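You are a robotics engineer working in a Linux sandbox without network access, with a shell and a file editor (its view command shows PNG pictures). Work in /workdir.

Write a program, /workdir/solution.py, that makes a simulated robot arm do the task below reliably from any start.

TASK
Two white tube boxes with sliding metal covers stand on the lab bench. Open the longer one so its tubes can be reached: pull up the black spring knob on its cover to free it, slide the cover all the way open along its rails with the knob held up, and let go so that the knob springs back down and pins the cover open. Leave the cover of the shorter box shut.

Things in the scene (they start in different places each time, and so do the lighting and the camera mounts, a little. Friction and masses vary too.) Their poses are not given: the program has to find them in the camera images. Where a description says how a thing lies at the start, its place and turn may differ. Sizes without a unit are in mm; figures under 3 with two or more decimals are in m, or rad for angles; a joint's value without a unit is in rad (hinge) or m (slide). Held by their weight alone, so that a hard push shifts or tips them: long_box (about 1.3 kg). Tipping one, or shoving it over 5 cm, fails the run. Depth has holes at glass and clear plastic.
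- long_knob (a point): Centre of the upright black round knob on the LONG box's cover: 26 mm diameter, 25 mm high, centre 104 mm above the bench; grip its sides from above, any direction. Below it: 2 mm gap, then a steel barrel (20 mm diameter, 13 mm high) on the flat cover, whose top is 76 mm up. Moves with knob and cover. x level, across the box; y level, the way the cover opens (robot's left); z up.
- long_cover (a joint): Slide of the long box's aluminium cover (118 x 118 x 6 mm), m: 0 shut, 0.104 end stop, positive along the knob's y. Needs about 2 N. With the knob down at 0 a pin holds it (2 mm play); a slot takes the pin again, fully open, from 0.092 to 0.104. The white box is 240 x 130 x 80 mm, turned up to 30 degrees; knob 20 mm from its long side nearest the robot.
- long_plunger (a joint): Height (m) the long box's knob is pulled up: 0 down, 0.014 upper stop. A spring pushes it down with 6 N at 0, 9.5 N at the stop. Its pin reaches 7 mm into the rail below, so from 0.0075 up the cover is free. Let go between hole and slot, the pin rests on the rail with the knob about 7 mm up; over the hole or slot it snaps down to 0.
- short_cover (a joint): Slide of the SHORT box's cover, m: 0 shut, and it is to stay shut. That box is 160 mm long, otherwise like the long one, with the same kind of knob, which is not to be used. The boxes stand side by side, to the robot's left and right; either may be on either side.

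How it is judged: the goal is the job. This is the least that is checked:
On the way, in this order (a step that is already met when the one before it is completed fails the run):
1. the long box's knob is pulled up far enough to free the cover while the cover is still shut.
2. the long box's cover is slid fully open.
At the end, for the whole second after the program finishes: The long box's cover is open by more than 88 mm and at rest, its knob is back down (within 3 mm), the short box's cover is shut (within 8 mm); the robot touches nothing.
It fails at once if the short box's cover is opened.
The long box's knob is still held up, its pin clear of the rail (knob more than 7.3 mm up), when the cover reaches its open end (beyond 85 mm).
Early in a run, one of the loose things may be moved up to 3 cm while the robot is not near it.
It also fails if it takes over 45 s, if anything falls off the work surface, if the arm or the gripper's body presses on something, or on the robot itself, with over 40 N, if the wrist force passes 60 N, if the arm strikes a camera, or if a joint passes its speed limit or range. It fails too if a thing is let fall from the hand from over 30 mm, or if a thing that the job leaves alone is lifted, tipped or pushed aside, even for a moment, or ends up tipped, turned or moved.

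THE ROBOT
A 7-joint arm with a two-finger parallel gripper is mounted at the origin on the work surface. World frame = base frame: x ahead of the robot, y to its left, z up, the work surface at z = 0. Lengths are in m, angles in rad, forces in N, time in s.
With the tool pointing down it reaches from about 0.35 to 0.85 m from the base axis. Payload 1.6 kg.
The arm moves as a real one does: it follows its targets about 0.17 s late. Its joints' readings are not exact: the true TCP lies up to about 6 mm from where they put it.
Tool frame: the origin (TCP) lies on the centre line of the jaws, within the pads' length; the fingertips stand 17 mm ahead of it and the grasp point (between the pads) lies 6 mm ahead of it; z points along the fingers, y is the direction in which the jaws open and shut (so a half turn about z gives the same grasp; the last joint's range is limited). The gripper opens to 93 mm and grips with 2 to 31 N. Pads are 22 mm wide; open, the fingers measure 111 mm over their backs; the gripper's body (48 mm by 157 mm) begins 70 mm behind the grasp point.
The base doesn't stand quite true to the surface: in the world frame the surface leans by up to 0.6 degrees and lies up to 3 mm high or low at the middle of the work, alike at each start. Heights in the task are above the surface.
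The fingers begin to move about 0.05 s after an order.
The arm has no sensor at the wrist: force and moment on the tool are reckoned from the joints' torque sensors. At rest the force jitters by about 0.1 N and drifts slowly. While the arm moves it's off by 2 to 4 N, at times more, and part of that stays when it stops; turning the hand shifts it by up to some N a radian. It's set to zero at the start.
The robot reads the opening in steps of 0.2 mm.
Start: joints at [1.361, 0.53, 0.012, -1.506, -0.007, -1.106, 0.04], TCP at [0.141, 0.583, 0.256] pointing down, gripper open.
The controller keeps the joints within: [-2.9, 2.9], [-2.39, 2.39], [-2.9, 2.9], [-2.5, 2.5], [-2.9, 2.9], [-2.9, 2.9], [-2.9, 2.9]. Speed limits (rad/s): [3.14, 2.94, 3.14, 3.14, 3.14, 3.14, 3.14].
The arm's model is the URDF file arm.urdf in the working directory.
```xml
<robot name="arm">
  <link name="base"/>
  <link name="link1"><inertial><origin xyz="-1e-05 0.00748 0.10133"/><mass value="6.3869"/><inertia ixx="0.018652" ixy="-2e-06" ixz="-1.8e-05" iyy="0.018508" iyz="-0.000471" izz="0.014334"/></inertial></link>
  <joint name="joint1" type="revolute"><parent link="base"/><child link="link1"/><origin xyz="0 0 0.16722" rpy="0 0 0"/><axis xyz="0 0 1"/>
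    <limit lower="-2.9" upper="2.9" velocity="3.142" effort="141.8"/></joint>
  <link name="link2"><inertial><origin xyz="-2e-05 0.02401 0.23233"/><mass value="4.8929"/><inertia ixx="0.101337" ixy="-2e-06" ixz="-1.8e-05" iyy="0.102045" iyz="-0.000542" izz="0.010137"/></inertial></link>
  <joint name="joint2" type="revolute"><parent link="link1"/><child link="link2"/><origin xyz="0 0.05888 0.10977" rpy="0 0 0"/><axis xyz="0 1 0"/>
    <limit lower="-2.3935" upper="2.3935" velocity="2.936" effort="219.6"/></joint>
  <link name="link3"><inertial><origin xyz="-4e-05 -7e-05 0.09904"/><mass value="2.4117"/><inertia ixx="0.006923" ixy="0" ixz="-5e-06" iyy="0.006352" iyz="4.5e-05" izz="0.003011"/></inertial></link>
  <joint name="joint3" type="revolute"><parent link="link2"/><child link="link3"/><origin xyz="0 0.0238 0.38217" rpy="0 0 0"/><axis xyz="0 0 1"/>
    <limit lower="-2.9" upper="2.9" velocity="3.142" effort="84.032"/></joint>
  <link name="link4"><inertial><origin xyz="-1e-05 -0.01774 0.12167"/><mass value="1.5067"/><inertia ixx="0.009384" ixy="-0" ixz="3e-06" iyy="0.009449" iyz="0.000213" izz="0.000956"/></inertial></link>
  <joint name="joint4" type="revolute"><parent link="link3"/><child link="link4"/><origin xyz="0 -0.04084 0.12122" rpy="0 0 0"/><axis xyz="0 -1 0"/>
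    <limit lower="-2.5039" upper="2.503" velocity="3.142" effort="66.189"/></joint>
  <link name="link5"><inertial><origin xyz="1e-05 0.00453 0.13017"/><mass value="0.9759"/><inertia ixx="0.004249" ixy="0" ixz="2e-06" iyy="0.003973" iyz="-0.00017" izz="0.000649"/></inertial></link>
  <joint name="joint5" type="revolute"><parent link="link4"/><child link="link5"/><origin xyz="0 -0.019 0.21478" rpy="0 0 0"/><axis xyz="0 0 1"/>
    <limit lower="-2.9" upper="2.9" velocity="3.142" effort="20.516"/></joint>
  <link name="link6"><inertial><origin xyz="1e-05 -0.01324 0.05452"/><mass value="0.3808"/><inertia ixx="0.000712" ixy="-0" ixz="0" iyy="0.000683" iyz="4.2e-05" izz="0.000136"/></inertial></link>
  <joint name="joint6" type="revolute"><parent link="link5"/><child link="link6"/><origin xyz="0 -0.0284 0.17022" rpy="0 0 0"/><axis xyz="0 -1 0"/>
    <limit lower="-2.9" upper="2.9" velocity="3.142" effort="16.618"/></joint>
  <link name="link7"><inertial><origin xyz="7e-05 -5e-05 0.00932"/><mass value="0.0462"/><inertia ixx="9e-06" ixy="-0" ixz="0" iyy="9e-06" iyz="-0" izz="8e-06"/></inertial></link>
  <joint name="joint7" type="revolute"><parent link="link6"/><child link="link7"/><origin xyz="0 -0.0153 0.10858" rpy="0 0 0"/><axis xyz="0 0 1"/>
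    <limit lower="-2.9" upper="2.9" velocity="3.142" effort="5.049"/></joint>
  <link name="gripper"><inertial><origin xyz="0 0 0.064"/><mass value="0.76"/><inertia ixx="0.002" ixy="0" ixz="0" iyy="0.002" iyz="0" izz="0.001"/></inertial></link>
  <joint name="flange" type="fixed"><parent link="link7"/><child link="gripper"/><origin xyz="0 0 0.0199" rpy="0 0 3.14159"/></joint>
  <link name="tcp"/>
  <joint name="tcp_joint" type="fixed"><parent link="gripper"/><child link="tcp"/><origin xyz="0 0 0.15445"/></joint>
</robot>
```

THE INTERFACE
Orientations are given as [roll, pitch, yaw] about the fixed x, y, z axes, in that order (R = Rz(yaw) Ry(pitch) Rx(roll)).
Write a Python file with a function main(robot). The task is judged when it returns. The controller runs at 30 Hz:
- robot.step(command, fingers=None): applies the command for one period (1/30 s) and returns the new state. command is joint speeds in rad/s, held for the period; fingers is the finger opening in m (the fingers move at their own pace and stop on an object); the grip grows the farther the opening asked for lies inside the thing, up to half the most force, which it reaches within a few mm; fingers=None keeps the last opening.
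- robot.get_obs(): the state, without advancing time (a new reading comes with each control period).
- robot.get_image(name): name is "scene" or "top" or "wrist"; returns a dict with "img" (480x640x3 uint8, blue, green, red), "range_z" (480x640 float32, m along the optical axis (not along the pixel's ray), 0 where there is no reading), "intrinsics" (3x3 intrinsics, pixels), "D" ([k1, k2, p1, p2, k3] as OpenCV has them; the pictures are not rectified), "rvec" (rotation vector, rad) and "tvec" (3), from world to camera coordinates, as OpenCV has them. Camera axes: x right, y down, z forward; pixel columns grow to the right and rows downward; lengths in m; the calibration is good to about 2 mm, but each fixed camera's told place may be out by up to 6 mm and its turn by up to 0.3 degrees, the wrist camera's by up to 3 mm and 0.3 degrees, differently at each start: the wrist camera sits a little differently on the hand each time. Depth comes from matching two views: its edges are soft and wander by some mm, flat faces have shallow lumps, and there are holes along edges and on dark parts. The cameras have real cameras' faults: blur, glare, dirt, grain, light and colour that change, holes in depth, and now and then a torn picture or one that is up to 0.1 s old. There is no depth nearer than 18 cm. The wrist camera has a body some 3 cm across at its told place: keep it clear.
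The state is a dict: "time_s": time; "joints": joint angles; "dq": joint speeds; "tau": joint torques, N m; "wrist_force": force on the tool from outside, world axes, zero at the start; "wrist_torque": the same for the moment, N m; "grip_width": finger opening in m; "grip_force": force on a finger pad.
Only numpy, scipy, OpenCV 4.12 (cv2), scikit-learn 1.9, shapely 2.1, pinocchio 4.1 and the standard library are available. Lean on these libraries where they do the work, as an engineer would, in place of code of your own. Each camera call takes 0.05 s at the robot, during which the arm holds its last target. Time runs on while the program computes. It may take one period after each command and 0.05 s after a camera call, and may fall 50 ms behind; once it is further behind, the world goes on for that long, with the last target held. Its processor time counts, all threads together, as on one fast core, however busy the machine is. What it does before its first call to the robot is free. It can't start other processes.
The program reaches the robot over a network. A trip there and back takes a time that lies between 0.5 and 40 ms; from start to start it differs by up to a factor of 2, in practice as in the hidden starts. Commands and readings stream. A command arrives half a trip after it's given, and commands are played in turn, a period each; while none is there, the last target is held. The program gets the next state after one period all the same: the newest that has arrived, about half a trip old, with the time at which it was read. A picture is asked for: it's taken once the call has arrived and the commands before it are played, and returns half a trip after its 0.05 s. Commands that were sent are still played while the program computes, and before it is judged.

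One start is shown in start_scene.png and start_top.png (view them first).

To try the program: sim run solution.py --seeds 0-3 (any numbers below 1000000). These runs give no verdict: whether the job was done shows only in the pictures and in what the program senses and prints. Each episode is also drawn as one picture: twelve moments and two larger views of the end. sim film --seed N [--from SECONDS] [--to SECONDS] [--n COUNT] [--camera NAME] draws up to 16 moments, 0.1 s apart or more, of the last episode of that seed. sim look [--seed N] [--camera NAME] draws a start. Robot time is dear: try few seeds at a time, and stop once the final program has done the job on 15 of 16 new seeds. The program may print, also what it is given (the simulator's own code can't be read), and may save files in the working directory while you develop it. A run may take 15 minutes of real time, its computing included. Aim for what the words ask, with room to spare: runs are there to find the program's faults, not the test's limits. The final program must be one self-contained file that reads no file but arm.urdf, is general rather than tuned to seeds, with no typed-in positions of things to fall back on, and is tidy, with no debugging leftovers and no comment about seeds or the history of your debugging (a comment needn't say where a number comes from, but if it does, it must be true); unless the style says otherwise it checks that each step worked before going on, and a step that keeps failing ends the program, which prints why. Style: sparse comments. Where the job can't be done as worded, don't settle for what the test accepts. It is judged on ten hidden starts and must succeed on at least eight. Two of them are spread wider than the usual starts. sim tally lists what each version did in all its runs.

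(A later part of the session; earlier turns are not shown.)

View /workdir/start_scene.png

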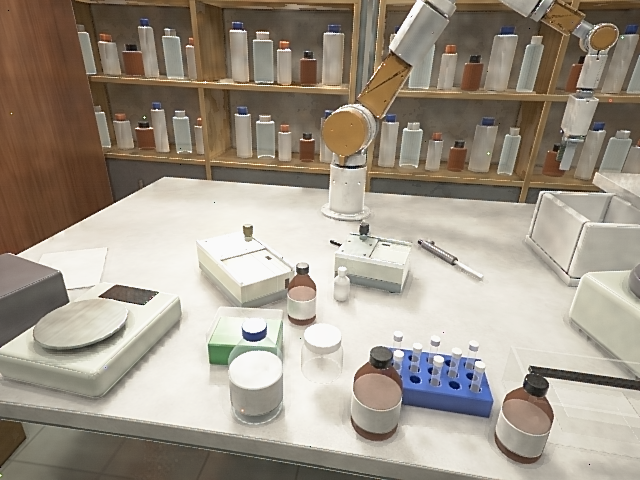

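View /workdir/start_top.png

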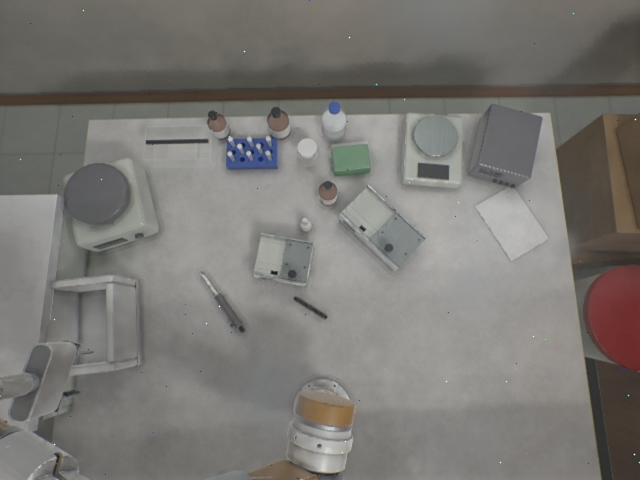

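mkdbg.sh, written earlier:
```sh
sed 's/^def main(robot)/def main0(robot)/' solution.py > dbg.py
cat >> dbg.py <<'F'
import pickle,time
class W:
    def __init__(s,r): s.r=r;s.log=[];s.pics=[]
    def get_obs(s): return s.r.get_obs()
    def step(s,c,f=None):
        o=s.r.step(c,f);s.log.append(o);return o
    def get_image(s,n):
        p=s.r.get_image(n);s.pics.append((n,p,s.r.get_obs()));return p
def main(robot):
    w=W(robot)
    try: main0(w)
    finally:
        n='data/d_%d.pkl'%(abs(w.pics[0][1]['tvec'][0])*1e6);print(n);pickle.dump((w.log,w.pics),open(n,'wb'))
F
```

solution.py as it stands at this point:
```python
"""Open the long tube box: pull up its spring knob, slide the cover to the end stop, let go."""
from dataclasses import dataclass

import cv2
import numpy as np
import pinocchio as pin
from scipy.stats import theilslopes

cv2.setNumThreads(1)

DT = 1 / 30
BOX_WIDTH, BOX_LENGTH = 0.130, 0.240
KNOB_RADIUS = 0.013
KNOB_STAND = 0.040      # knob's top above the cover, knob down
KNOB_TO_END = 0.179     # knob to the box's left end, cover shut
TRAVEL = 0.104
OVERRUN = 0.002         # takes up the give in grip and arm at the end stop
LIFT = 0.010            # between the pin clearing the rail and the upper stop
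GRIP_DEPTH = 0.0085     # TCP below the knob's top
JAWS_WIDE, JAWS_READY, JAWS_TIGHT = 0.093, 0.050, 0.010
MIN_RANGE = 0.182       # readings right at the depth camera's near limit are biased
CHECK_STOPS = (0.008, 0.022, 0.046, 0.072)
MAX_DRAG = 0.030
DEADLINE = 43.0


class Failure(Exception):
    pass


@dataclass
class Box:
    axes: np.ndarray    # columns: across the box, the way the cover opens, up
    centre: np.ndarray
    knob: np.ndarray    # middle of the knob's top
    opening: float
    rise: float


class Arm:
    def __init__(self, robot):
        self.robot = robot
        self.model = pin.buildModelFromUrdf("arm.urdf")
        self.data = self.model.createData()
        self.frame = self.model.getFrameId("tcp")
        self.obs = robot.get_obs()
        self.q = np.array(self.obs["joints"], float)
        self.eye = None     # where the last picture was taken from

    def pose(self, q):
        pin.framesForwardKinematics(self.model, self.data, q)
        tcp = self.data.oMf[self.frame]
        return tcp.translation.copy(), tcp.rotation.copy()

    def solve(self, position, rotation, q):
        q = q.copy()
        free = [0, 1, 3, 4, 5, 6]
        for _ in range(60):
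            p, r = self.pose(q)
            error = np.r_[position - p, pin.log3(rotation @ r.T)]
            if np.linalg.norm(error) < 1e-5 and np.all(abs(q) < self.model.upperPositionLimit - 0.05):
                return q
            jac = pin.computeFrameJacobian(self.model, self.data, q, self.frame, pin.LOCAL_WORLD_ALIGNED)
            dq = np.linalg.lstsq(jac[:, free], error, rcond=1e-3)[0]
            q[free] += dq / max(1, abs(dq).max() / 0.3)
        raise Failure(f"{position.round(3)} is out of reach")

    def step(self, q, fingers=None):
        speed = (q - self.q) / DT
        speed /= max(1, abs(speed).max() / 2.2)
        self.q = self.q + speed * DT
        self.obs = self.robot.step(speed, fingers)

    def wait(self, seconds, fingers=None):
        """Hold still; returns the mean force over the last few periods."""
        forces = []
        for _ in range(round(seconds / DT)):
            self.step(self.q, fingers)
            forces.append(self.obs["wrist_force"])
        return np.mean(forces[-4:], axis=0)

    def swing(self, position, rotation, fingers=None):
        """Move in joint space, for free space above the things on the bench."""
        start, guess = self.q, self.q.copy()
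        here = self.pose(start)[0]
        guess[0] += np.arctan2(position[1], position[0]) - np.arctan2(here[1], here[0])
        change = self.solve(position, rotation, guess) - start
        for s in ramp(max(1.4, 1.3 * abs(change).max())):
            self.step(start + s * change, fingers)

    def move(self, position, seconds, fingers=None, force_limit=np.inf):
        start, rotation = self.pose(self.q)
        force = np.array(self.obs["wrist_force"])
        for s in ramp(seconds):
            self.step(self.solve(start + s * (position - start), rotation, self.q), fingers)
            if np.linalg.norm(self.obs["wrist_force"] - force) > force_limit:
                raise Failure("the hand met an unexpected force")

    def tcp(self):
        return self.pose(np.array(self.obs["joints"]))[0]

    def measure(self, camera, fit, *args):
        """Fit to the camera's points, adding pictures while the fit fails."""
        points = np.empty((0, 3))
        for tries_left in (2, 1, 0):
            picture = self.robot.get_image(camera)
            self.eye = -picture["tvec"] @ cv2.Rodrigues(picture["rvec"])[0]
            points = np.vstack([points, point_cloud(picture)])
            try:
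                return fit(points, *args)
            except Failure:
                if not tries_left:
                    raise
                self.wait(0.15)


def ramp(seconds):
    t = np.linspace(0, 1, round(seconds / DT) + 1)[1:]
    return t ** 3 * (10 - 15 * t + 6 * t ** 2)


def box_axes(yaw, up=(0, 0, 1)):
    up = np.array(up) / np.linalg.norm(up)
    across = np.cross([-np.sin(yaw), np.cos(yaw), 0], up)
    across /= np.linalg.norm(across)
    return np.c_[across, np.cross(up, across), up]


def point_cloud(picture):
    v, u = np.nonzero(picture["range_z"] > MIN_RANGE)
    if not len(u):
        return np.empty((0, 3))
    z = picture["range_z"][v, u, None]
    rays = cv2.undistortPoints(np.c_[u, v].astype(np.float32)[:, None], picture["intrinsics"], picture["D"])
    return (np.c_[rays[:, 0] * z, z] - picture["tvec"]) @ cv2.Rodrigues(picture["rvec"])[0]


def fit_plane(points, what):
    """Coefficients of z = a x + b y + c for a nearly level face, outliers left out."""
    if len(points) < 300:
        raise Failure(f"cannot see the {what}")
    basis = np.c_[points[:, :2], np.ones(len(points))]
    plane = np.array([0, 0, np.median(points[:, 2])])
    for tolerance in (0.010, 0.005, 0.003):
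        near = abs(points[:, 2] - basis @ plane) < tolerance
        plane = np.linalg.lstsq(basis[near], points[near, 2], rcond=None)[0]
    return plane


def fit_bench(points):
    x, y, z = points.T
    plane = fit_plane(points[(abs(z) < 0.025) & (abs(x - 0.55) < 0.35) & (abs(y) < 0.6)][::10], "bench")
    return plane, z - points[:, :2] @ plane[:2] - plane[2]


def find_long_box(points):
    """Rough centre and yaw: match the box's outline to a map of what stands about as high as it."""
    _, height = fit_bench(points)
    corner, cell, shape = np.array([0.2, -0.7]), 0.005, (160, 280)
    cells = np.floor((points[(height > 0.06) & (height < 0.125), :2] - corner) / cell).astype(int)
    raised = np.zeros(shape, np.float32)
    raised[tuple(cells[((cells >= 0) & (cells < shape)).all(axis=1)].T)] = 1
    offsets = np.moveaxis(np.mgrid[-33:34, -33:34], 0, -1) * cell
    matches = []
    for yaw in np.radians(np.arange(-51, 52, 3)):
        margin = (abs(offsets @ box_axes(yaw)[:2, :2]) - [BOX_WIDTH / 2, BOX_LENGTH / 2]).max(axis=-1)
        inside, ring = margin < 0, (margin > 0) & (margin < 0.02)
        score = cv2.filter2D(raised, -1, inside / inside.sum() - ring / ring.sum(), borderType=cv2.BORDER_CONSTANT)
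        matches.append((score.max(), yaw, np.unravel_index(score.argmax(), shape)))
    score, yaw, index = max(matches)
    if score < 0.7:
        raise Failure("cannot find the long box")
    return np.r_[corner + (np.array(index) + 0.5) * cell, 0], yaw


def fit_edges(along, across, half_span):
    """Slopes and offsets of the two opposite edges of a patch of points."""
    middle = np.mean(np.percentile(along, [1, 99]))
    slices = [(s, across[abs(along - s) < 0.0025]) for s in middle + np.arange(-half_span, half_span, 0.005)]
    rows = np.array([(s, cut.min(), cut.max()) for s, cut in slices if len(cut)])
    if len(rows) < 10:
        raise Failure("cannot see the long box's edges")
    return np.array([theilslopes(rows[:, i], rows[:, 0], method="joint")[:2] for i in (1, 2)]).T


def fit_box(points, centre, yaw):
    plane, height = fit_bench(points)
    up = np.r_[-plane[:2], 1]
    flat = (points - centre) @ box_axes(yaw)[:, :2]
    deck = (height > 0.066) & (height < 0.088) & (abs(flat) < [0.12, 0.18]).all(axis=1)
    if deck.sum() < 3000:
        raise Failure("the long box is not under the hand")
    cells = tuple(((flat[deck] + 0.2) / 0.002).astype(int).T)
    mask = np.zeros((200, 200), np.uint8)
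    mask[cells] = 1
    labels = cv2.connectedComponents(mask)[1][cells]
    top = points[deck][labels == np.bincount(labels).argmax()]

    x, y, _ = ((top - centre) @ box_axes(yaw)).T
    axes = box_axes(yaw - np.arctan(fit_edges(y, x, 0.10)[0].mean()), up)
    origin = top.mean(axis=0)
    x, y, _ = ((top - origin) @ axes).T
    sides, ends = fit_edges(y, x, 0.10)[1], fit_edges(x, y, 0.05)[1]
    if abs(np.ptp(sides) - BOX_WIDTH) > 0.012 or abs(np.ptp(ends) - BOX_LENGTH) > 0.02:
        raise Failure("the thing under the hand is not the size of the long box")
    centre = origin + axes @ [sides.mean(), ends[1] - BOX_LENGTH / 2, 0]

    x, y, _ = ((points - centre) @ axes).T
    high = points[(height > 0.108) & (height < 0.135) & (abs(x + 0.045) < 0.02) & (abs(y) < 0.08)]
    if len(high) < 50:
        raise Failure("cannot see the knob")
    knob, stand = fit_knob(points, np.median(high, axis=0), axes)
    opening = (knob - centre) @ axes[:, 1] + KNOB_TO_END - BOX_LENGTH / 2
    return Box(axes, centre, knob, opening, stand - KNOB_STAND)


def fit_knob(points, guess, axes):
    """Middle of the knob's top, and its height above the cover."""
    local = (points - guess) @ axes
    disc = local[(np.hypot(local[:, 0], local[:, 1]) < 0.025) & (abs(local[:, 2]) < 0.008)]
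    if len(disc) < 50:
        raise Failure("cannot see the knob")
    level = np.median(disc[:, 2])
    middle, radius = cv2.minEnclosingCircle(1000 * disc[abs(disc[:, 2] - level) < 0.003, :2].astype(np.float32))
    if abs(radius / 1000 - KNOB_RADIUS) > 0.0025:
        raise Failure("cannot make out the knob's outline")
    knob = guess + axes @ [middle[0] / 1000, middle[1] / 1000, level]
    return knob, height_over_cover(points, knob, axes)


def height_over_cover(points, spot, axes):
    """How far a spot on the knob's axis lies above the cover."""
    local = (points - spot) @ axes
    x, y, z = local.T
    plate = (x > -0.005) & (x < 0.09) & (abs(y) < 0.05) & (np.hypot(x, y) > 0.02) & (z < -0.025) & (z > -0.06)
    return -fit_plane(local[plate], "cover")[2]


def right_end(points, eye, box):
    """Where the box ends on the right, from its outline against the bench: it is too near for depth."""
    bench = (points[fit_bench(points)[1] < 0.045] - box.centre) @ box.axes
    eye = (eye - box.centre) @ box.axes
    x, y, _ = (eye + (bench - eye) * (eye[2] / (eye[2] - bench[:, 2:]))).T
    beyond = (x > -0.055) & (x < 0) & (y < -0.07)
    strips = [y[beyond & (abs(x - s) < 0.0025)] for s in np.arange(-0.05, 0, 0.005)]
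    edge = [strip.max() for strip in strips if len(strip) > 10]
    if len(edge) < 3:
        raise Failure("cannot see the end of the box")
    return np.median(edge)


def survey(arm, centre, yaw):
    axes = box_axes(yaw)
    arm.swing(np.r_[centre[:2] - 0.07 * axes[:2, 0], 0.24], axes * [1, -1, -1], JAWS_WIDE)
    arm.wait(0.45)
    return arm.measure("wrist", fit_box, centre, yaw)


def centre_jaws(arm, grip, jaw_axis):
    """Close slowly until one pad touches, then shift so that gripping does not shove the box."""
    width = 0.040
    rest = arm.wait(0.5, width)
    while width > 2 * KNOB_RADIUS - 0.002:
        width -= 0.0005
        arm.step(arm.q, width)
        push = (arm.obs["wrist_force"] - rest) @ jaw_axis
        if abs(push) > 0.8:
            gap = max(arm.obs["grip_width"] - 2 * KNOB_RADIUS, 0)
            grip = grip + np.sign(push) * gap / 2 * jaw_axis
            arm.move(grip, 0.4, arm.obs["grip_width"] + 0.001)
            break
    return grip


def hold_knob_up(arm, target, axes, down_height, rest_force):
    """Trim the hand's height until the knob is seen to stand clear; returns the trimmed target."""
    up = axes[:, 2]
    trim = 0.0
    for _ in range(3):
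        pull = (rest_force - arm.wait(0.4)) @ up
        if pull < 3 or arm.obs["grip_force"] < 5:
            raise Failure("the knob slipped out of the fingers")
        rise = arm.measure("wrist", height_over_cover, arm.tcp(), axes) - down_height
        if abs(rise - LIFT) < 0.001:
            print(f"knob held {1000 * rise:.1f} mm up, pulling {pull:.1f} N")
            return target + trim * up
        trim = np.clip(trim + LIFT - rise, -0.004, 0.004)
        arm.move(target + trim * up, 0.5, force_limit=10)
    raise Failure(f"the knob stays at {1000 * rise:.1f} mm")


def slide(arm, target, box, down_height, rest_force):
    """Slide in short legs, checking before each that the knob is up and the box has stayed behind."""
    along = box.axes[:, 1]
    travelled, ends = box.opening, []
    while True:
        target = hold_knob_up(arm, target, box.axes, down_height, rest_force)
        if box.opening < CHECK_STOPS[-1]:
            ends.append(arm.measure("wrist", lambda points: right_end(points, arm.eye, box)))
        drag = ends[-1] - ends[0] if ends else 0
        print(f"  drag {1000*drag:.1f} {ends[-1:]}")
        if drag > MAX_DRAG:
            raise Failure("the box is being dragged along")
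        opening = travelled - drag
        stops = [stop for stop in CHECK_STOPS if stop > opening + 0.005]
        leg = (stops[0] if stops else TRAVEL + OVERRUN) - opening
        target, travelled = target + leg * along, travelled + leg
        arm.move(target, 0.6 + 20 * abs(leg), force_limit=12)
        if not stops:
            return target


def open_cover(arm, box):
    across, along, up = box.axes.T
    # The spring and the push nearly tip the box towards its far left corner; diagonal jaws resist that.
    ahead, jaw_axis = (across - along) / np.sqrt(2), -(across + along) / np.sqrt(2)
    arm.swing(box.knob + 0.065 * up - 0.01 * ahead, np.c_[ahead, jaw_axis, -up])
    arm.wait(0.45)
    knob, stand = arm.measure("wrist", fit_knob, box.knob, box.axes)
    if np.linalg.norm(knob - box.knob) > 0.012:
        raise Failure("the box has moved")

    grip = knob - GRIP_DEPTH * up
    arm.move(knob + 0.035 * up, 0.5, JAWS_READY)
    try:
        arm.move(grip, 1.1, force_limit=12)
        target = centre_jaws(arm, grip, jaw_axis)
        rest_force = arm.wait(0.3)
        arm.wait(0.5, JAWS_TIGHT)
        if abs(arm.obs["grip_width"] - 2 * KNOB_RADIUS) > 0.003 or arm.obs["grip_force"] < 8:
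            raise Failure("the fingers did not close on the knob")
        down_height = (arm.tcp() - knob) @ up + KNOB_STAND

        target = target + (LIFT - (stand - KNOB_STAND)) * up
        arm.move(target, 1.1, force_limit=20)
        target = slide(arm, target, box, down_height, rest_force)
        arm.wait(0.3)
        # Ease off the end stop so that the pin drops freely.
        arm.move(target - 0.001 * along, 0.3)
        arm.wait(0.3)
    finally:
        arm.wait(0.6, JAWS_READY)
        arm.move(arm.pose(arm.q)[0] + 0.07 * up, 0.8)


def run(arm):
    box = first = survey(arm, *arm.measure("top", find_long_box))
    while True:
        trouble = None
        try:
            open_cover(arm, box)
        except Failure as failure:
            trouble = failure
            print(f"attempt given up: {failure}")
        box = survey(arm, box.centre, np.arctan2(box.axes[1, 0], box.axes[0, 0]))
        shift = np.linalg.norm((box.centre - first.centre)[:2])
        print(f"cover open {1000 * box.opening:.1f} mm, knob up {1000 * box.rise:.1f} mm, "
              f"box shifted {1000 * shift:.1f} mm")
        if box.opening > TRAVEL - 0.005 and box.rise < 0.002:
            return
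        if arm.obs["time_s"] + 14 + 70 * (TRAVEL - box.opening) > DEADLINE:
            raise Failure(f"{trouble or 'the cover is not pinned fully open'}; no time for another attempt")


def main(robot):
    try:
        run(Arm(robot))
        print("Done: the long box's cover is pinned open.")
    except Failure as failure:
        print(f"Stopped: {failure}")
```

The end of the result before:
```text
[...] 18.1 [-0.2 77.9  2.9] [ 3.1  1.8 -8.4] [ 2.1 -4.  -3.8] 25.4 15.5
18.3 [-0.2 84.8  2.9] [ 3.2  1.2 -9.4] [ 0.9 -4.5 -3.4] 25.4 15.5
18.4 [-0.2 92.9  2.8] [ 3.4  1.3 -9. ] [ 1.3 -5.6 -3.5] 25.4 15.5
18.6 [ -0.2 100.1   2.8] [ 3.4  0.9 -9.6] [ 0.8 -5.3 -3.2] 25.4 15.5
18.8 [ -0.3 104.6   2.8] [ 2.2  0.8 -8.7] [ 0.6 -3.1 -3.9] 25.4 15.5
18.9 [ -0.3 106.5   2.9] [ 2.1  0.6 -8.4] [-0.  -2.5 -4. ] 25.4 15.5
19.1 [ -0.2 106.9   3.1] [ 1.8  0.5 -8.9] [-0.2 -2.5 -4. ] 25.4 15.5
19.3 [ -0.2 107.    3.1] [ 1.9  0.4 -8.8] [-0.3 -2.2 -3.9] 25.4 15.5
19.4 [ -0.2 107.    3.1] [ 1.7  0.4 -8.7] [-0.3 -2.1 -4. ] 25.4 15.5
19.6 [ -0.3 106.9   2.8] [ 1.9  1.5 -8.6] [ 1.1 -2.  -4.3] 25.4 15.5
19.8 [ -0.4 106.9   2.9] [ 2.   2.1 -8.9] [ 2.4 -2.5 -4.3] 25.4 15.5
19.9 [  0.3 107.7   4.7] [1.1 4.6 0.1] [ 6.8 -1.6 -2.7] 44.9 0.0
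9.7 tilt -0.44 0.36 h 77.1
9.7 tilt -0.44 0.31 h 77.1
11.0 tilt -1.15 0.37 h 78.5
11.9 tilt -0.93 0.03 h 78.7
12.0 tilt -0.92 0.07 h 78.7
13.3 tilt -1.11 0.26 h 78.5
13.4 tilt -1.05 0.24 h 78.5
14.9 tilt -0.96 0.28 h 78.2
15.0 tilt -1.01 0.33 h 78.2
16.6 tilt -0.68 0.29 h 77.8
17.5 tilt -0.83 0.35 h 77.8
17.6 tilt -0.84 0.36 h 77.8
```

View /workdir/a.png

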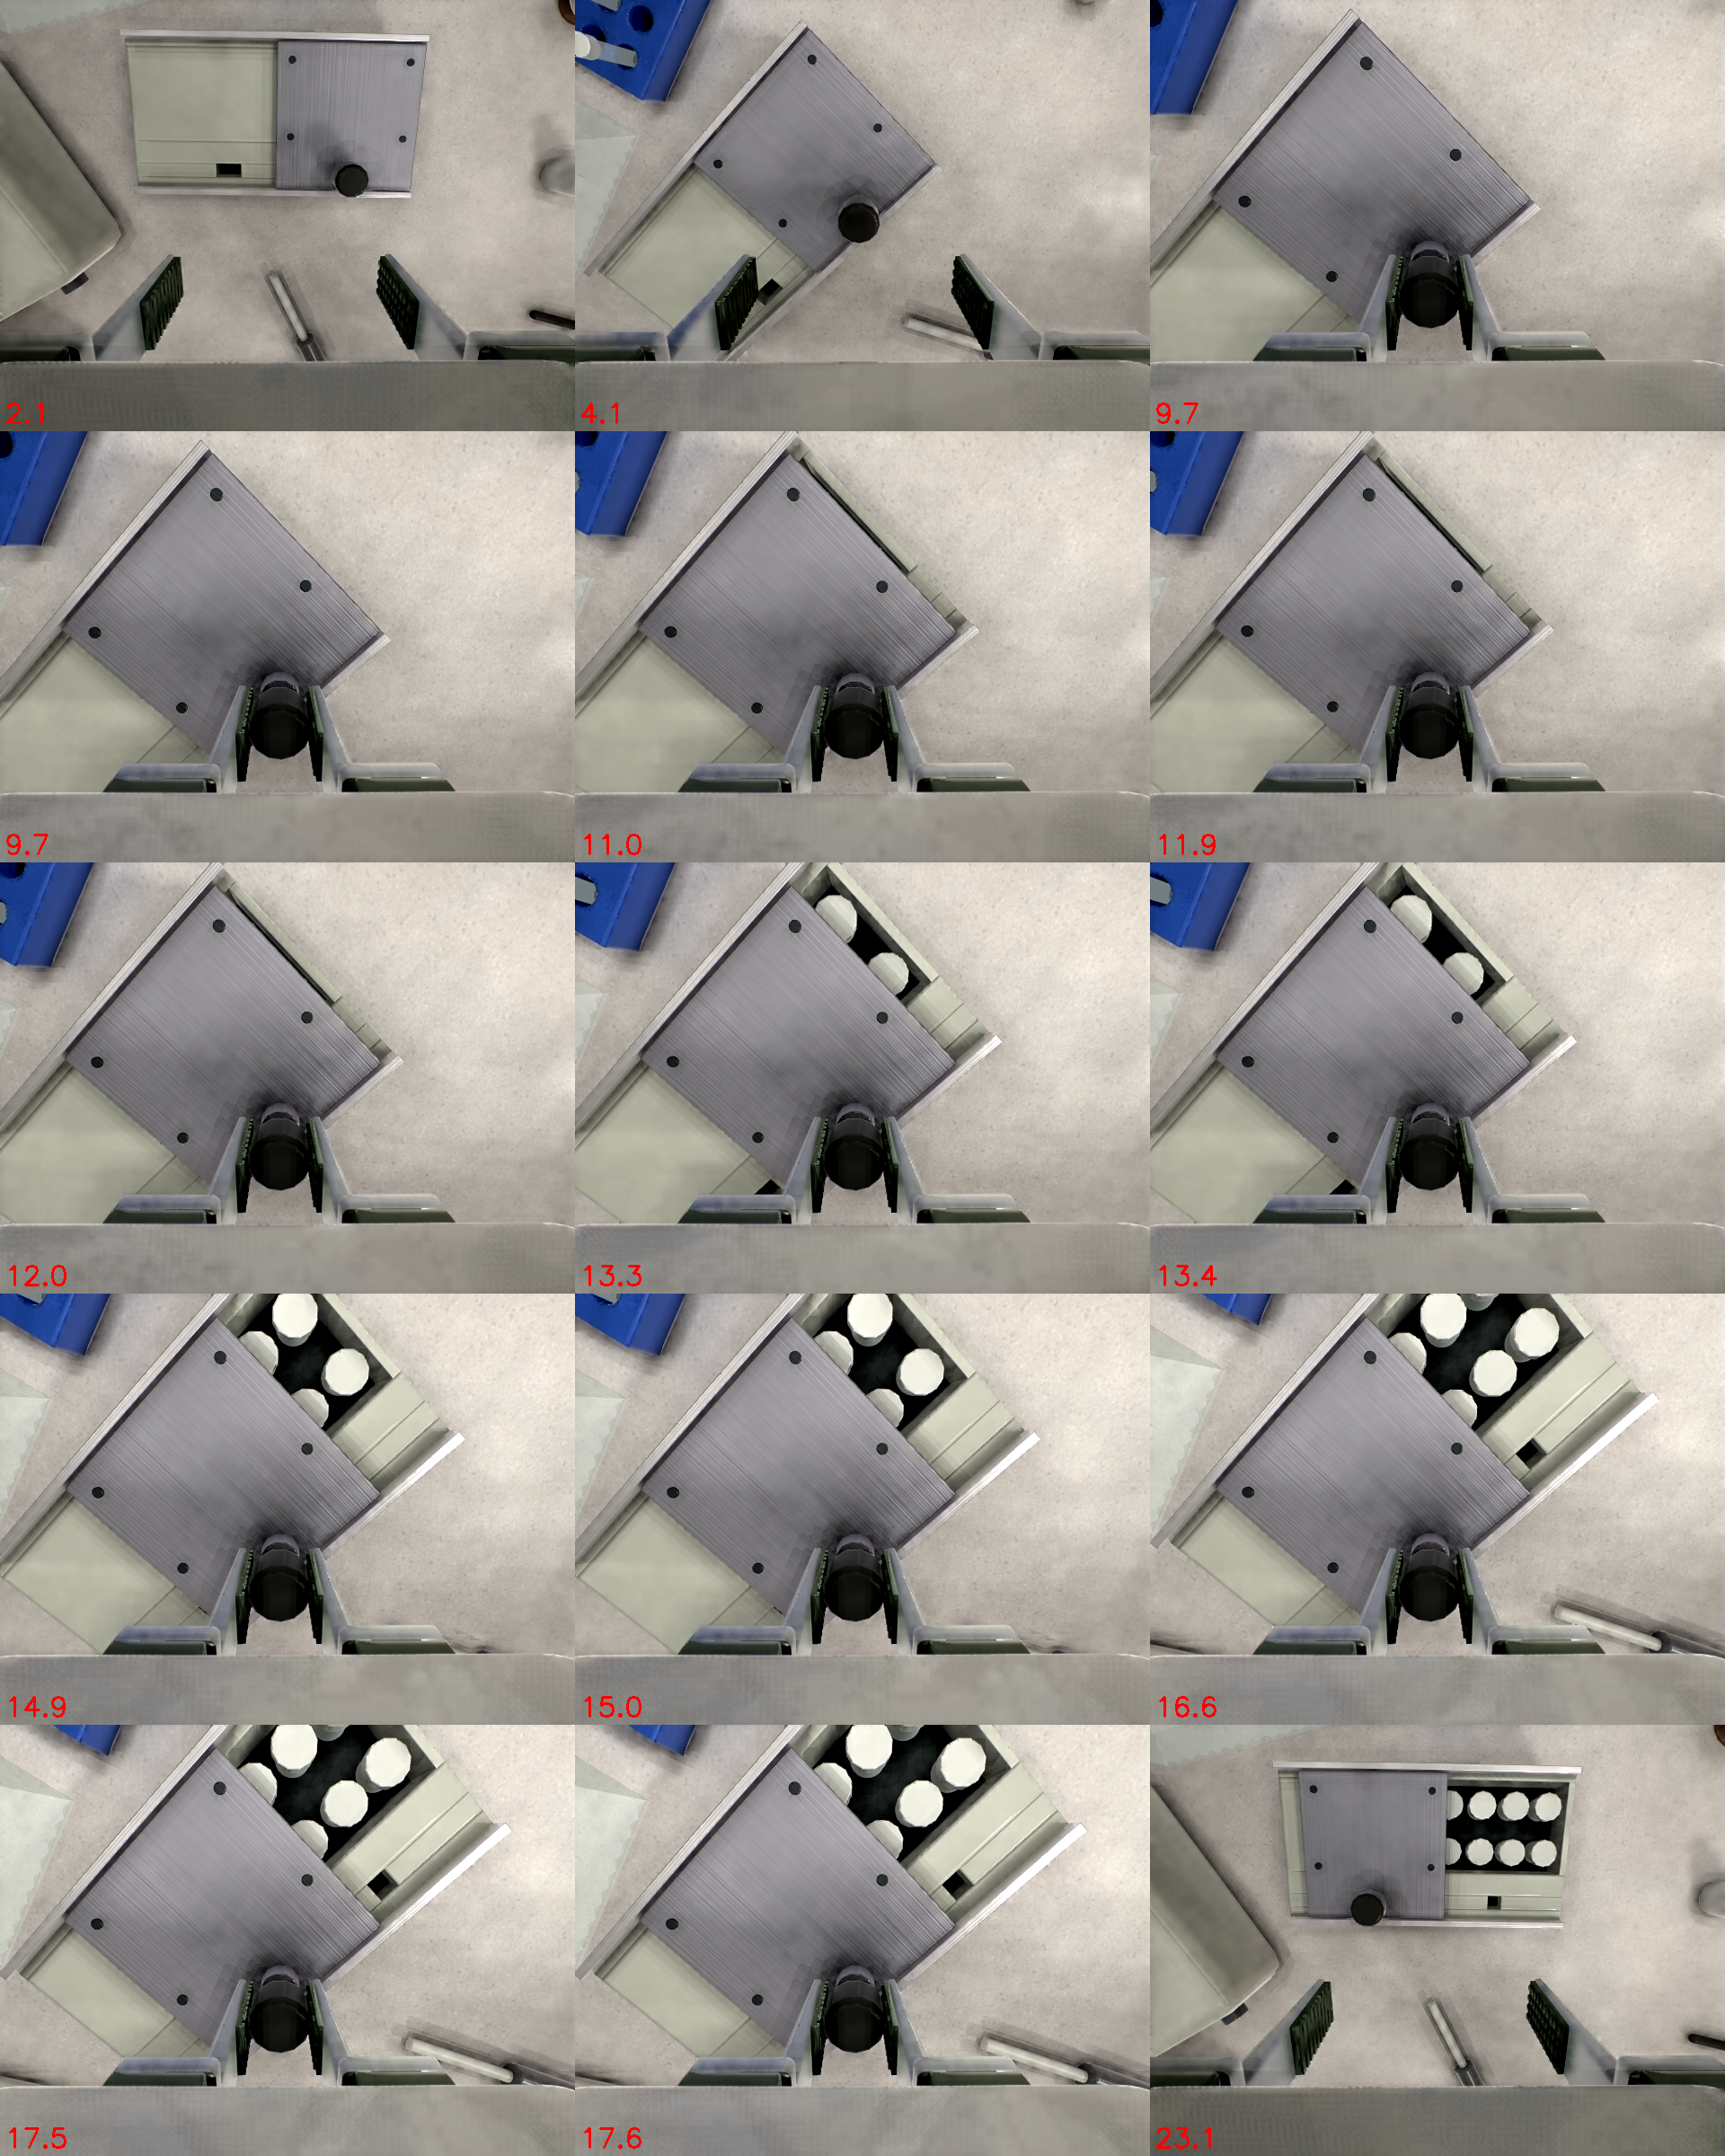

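```bash
cd /workdir; python - <<'E'
s=open('solution.py').read()
def rep(a,b):
    global s
    assert s.count(a)==1,a
    s=s.replace(a,b)
rep("LIFT = 0.010  ","LIFT = 0.0103 ")
rep("OVERRUN = 0.002 ","OVERRUN = 0.001 ")
rep('''class Failure(Exception):
    pass
''','''class Failure(Exception):
    pass


class Dragged(Failure):
    pass
''')
a=s.index("def right_end");b=s.index("def survey")
s=s[:a]+'''def box_drift(points, eye, box):
    """How far the box's right end has moved left. It is too near for depth, so its outline is used."""
    local = (points - box.centre) @ box.axes
    background = local[(local[:, 2] < -0.06) | (local[:, 1] < -BOX_LENGTH / 2 - 0.015)]
    eye = (eye - box.centre) @ box.axes
    x, y, _ = (eye + (background - eye) * eye[2] / (eye[2] - background[:, 2:])).T
    # Anything that hides the outline makes it read too far right, hence the floor and the high percentile.
    floor = -BOX_LENGTH / 2 - 0.004
    edge = [y[(abs(x - s) < 0.0025) & (y < -0.07)].max(initial=floor) for s in np.arange(-0.055, -0.02, 0.005)]
    return np.percentile(edge, 70) + BOX_LENGTH / 2


'''+s[b:]
a=s.index("    travelled, ends =");b=s.index("        opening = travelled")
s=s[:a]+'''    travelled, drifts = box.opening, []
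    while True:
        target = hold_knob_up(arm, target, box.axes, down_height, rest_force)
        drifts.append(arm.measure("wrist", lambda points: box_drift(points, arm.eye, box)))
        drag = max(drifts[-1] - drifts[0], 0)
        if drag > MAX_DRAG:
            raise Dragged("the box is being dragged along with its cover")
'''+s[b:]
rep('''        target = hold_knob_up(arm, target, box.axes, down_height, rest_force)
''','''        target, rise = hold_knob_up(arm, target, box.axes, down_height, rest_force)
''')
rep('''            print(f"knob held {1000 * rise:.1f} mm up, pulling {pull:.1f} N")
            return target + trim * up
''','''            return target + trim * up, rise
''')
rep("returns the trimmed target.","returns the new target and the knob's rise.")
rep('''        stops = [stop''','''        print(f"at {1000 * opening:.0f} mm: knob held {1000 * rise:.1f} mm up, box dragged {1000 * drag:.1f} mm")
        stops = [stop''')
rep('''> 0.012:
        raise Failure("the box has moved")
''','''> 0.008:
        raise Failure("the box has moved")
    box = replace(box, centre=box.centre + knob - box.knob, knob=knob)
''')
rep("import dataclass","import dataclass, replace")
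rep('''        except Failure as failure:
            trouble''','''        except Dragged:
            raise
        except Failure as failure:
            trouble''')
rep("+ 14 + 70 *","+ 15 + 85 *")
open('solution.py','w').write(s)
E
sh mkdbg.sh; sim run dbg.py --seeds 6-11
```

```text
seed 6: ran (24.55 s, 0.34 s of it while the program computed)
  peaks (forces smoothed over 0.04 s; joint_speed as a share of its limit): {'wrist_N': 9.54, 'joint_speed': 0.39}
  printed:
    at -0 mm: knob held 9.8 mm up, box dragged 0.0 mm
    at 7 mm: knob held 10.0 mm up, box dragged 1.1 mm
    at 22 mm: knob held 10.5 mm up, box dragged 1.5 mm
    at 45 mm: knob held 10.9 mm up, box dragged 2.7 mm
    at 71 mm: knob held 10.2 mm up, box dragged 3.5 mm
    cover open 102.9 mm, knob up 0.1 mm, box shifted 3.8 mm
    Done: the long box's cover is pinned open.
    data/d_44532.pkl
seed 7: ran (25.21 s, 0.3 s of it while the program computed)
  peaks (forces smoothed over 0.04 s; joint_speed as a share of its limit): {'wrist_N': 9.59, 'joint_speed': 0.45}
  printed:
    at -0 mm: knob held 9.9 mm up, box dragged 0.0 mm
    at 7 mm: knob held 10.0 mm up, box dragged 0.6 mm
    at 21 mm: knob held 10.5 mm up, box dragged 1.3 mm
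    at 45 mm: knob held 11.1 mm up, box dragged 2.4 mm
    at 71 mm: knob held 10.2 mm up, box dragged 3.2 mm
    cover open 103.1 mm, knob up 0.0 mm, box shifted 3.5 mm
    Done: the long box's cover is pinned open.
    data/d_65577.pkl
seed 8: ran (24.28 s, 0.34 s of it while the program computed)
  peaks (forces smoothed over 0.04 s; joint_speed as a share of its limit): {'wrist_N': 9.47, 'joint_speed': 0.35}
  printed:
    at 1 mm: knob held 9.4 mm up, box dragged 0.0 mm
    at 8 mm: knob held 10.0 mm up, box dragged 0.4 mm
    at 21 mm: knob held 10.2 mm up, box dragged 1.2 mm
    at 45 mm: knob held 10.2 mm up, box dragged 2.1 mm
    at 71 mm: knob held 10.7 mm up, box dragged 2.9 mm
    cover open 102.4 mm, knob up -0.0 mm, box shifted 3.0 mm
    Done: the long box's cover is pinned open.
    data/d_56739.pkl
seed 9: ran (23.57 s, 0.33 s of it while the program computed)
  peaks (forces smoothed over 0.04 s; joint_speed as a share of its limit): {'wrist_N': 9.59, 'joint_speed': 0.46}
  printed:
    at 0 mm: knob held 10.3 mm up, box dragged 0.0 mm
    at 7 mm: knob held 9.9 mm up, box dragged 1.3 mm
    at 22 mm: knob held 9.9 mm up, box dragged 1.6 mm
    at 45 mm: knob held 10.2 mm up, box dragged 2.4 mm
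    at 71 mm: knob held 10.6 mm up, box dragged 3.2 mm
    cover open 103.2 mm, knob up -0.0 mm, box shifted 3.6 mm
    Done: the long box's cover is pinned open.
    data/d_5497.pkl
seed 10: ran (24.19 s, 0.28 s of it while the program computed)
  peaks (forces smoothed over 0.04 s; joint_speed as a share of its limit): {'wrist_N': 9.49, 'joint_speed': 0.39}
  printed:
    at 0 mm: knob held 9.9 mm up, box dragged 0.0 mm
    at 7 mm: knob held 10.1 mm up, box dragged 0.6 mm
    at 21 mm: knob held 10.5 mm up, box dragged 1.3 mm
    at 45 mm: knob held 10.2 mm up, box dragged 2.3 mm
    at 71 mm: knob held 10.9 mm up, box dragged 3.2 mm
    cover open 103.0 mm, knob up -0.1 mm, box shifted 3.4 mm
    Done: the long box's cover is pinned open.
    data/d_52207.pkl
seed 11: ran (22.68 s, 0.3 s of it while the program computed)
  peaks (forces smoothed over 0.04 s; joint_speed as a share of its limit): {'wrist_N': 9.29, 'joint_speed': 0.42}
  printed:
    at 1 mm: knob held 10.1 mm up, box dragged 0.0 mm
    at 7 mm: knob held 9.3 mm up, box dragged 0.7 mm
    at 21 mm: knob held 9.6 mm up, box dragged 1.3 mm
    at 45 mm: knob held 9.8 mm up, box dragged 2.1 mm
    at 71 mm: knob held 10.1 mm up, box dragged 2.9 mm
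    cover open 102.8 mm, knob up 0.1 mm, box shifted 2.9 mm
    Done: the long box's cover is pinned open.
    data/d_43854.pkl
seed 6 drawn, picture: /workdir/pics/film_22_6.png
seed 7 drawn, picture: /workdir/pics/film_22_7.png
seed 8 drawn, picture: /workdir/pics/film_22_8.png
seed 9 drawn, picture: /workdir/pics/film_22_9.png
seed 10 drawn, picture: /workdir/pics/film_22_10.png
seed 11 drawn, picture: /workdir/pics/film_22_11.png
6 run
```

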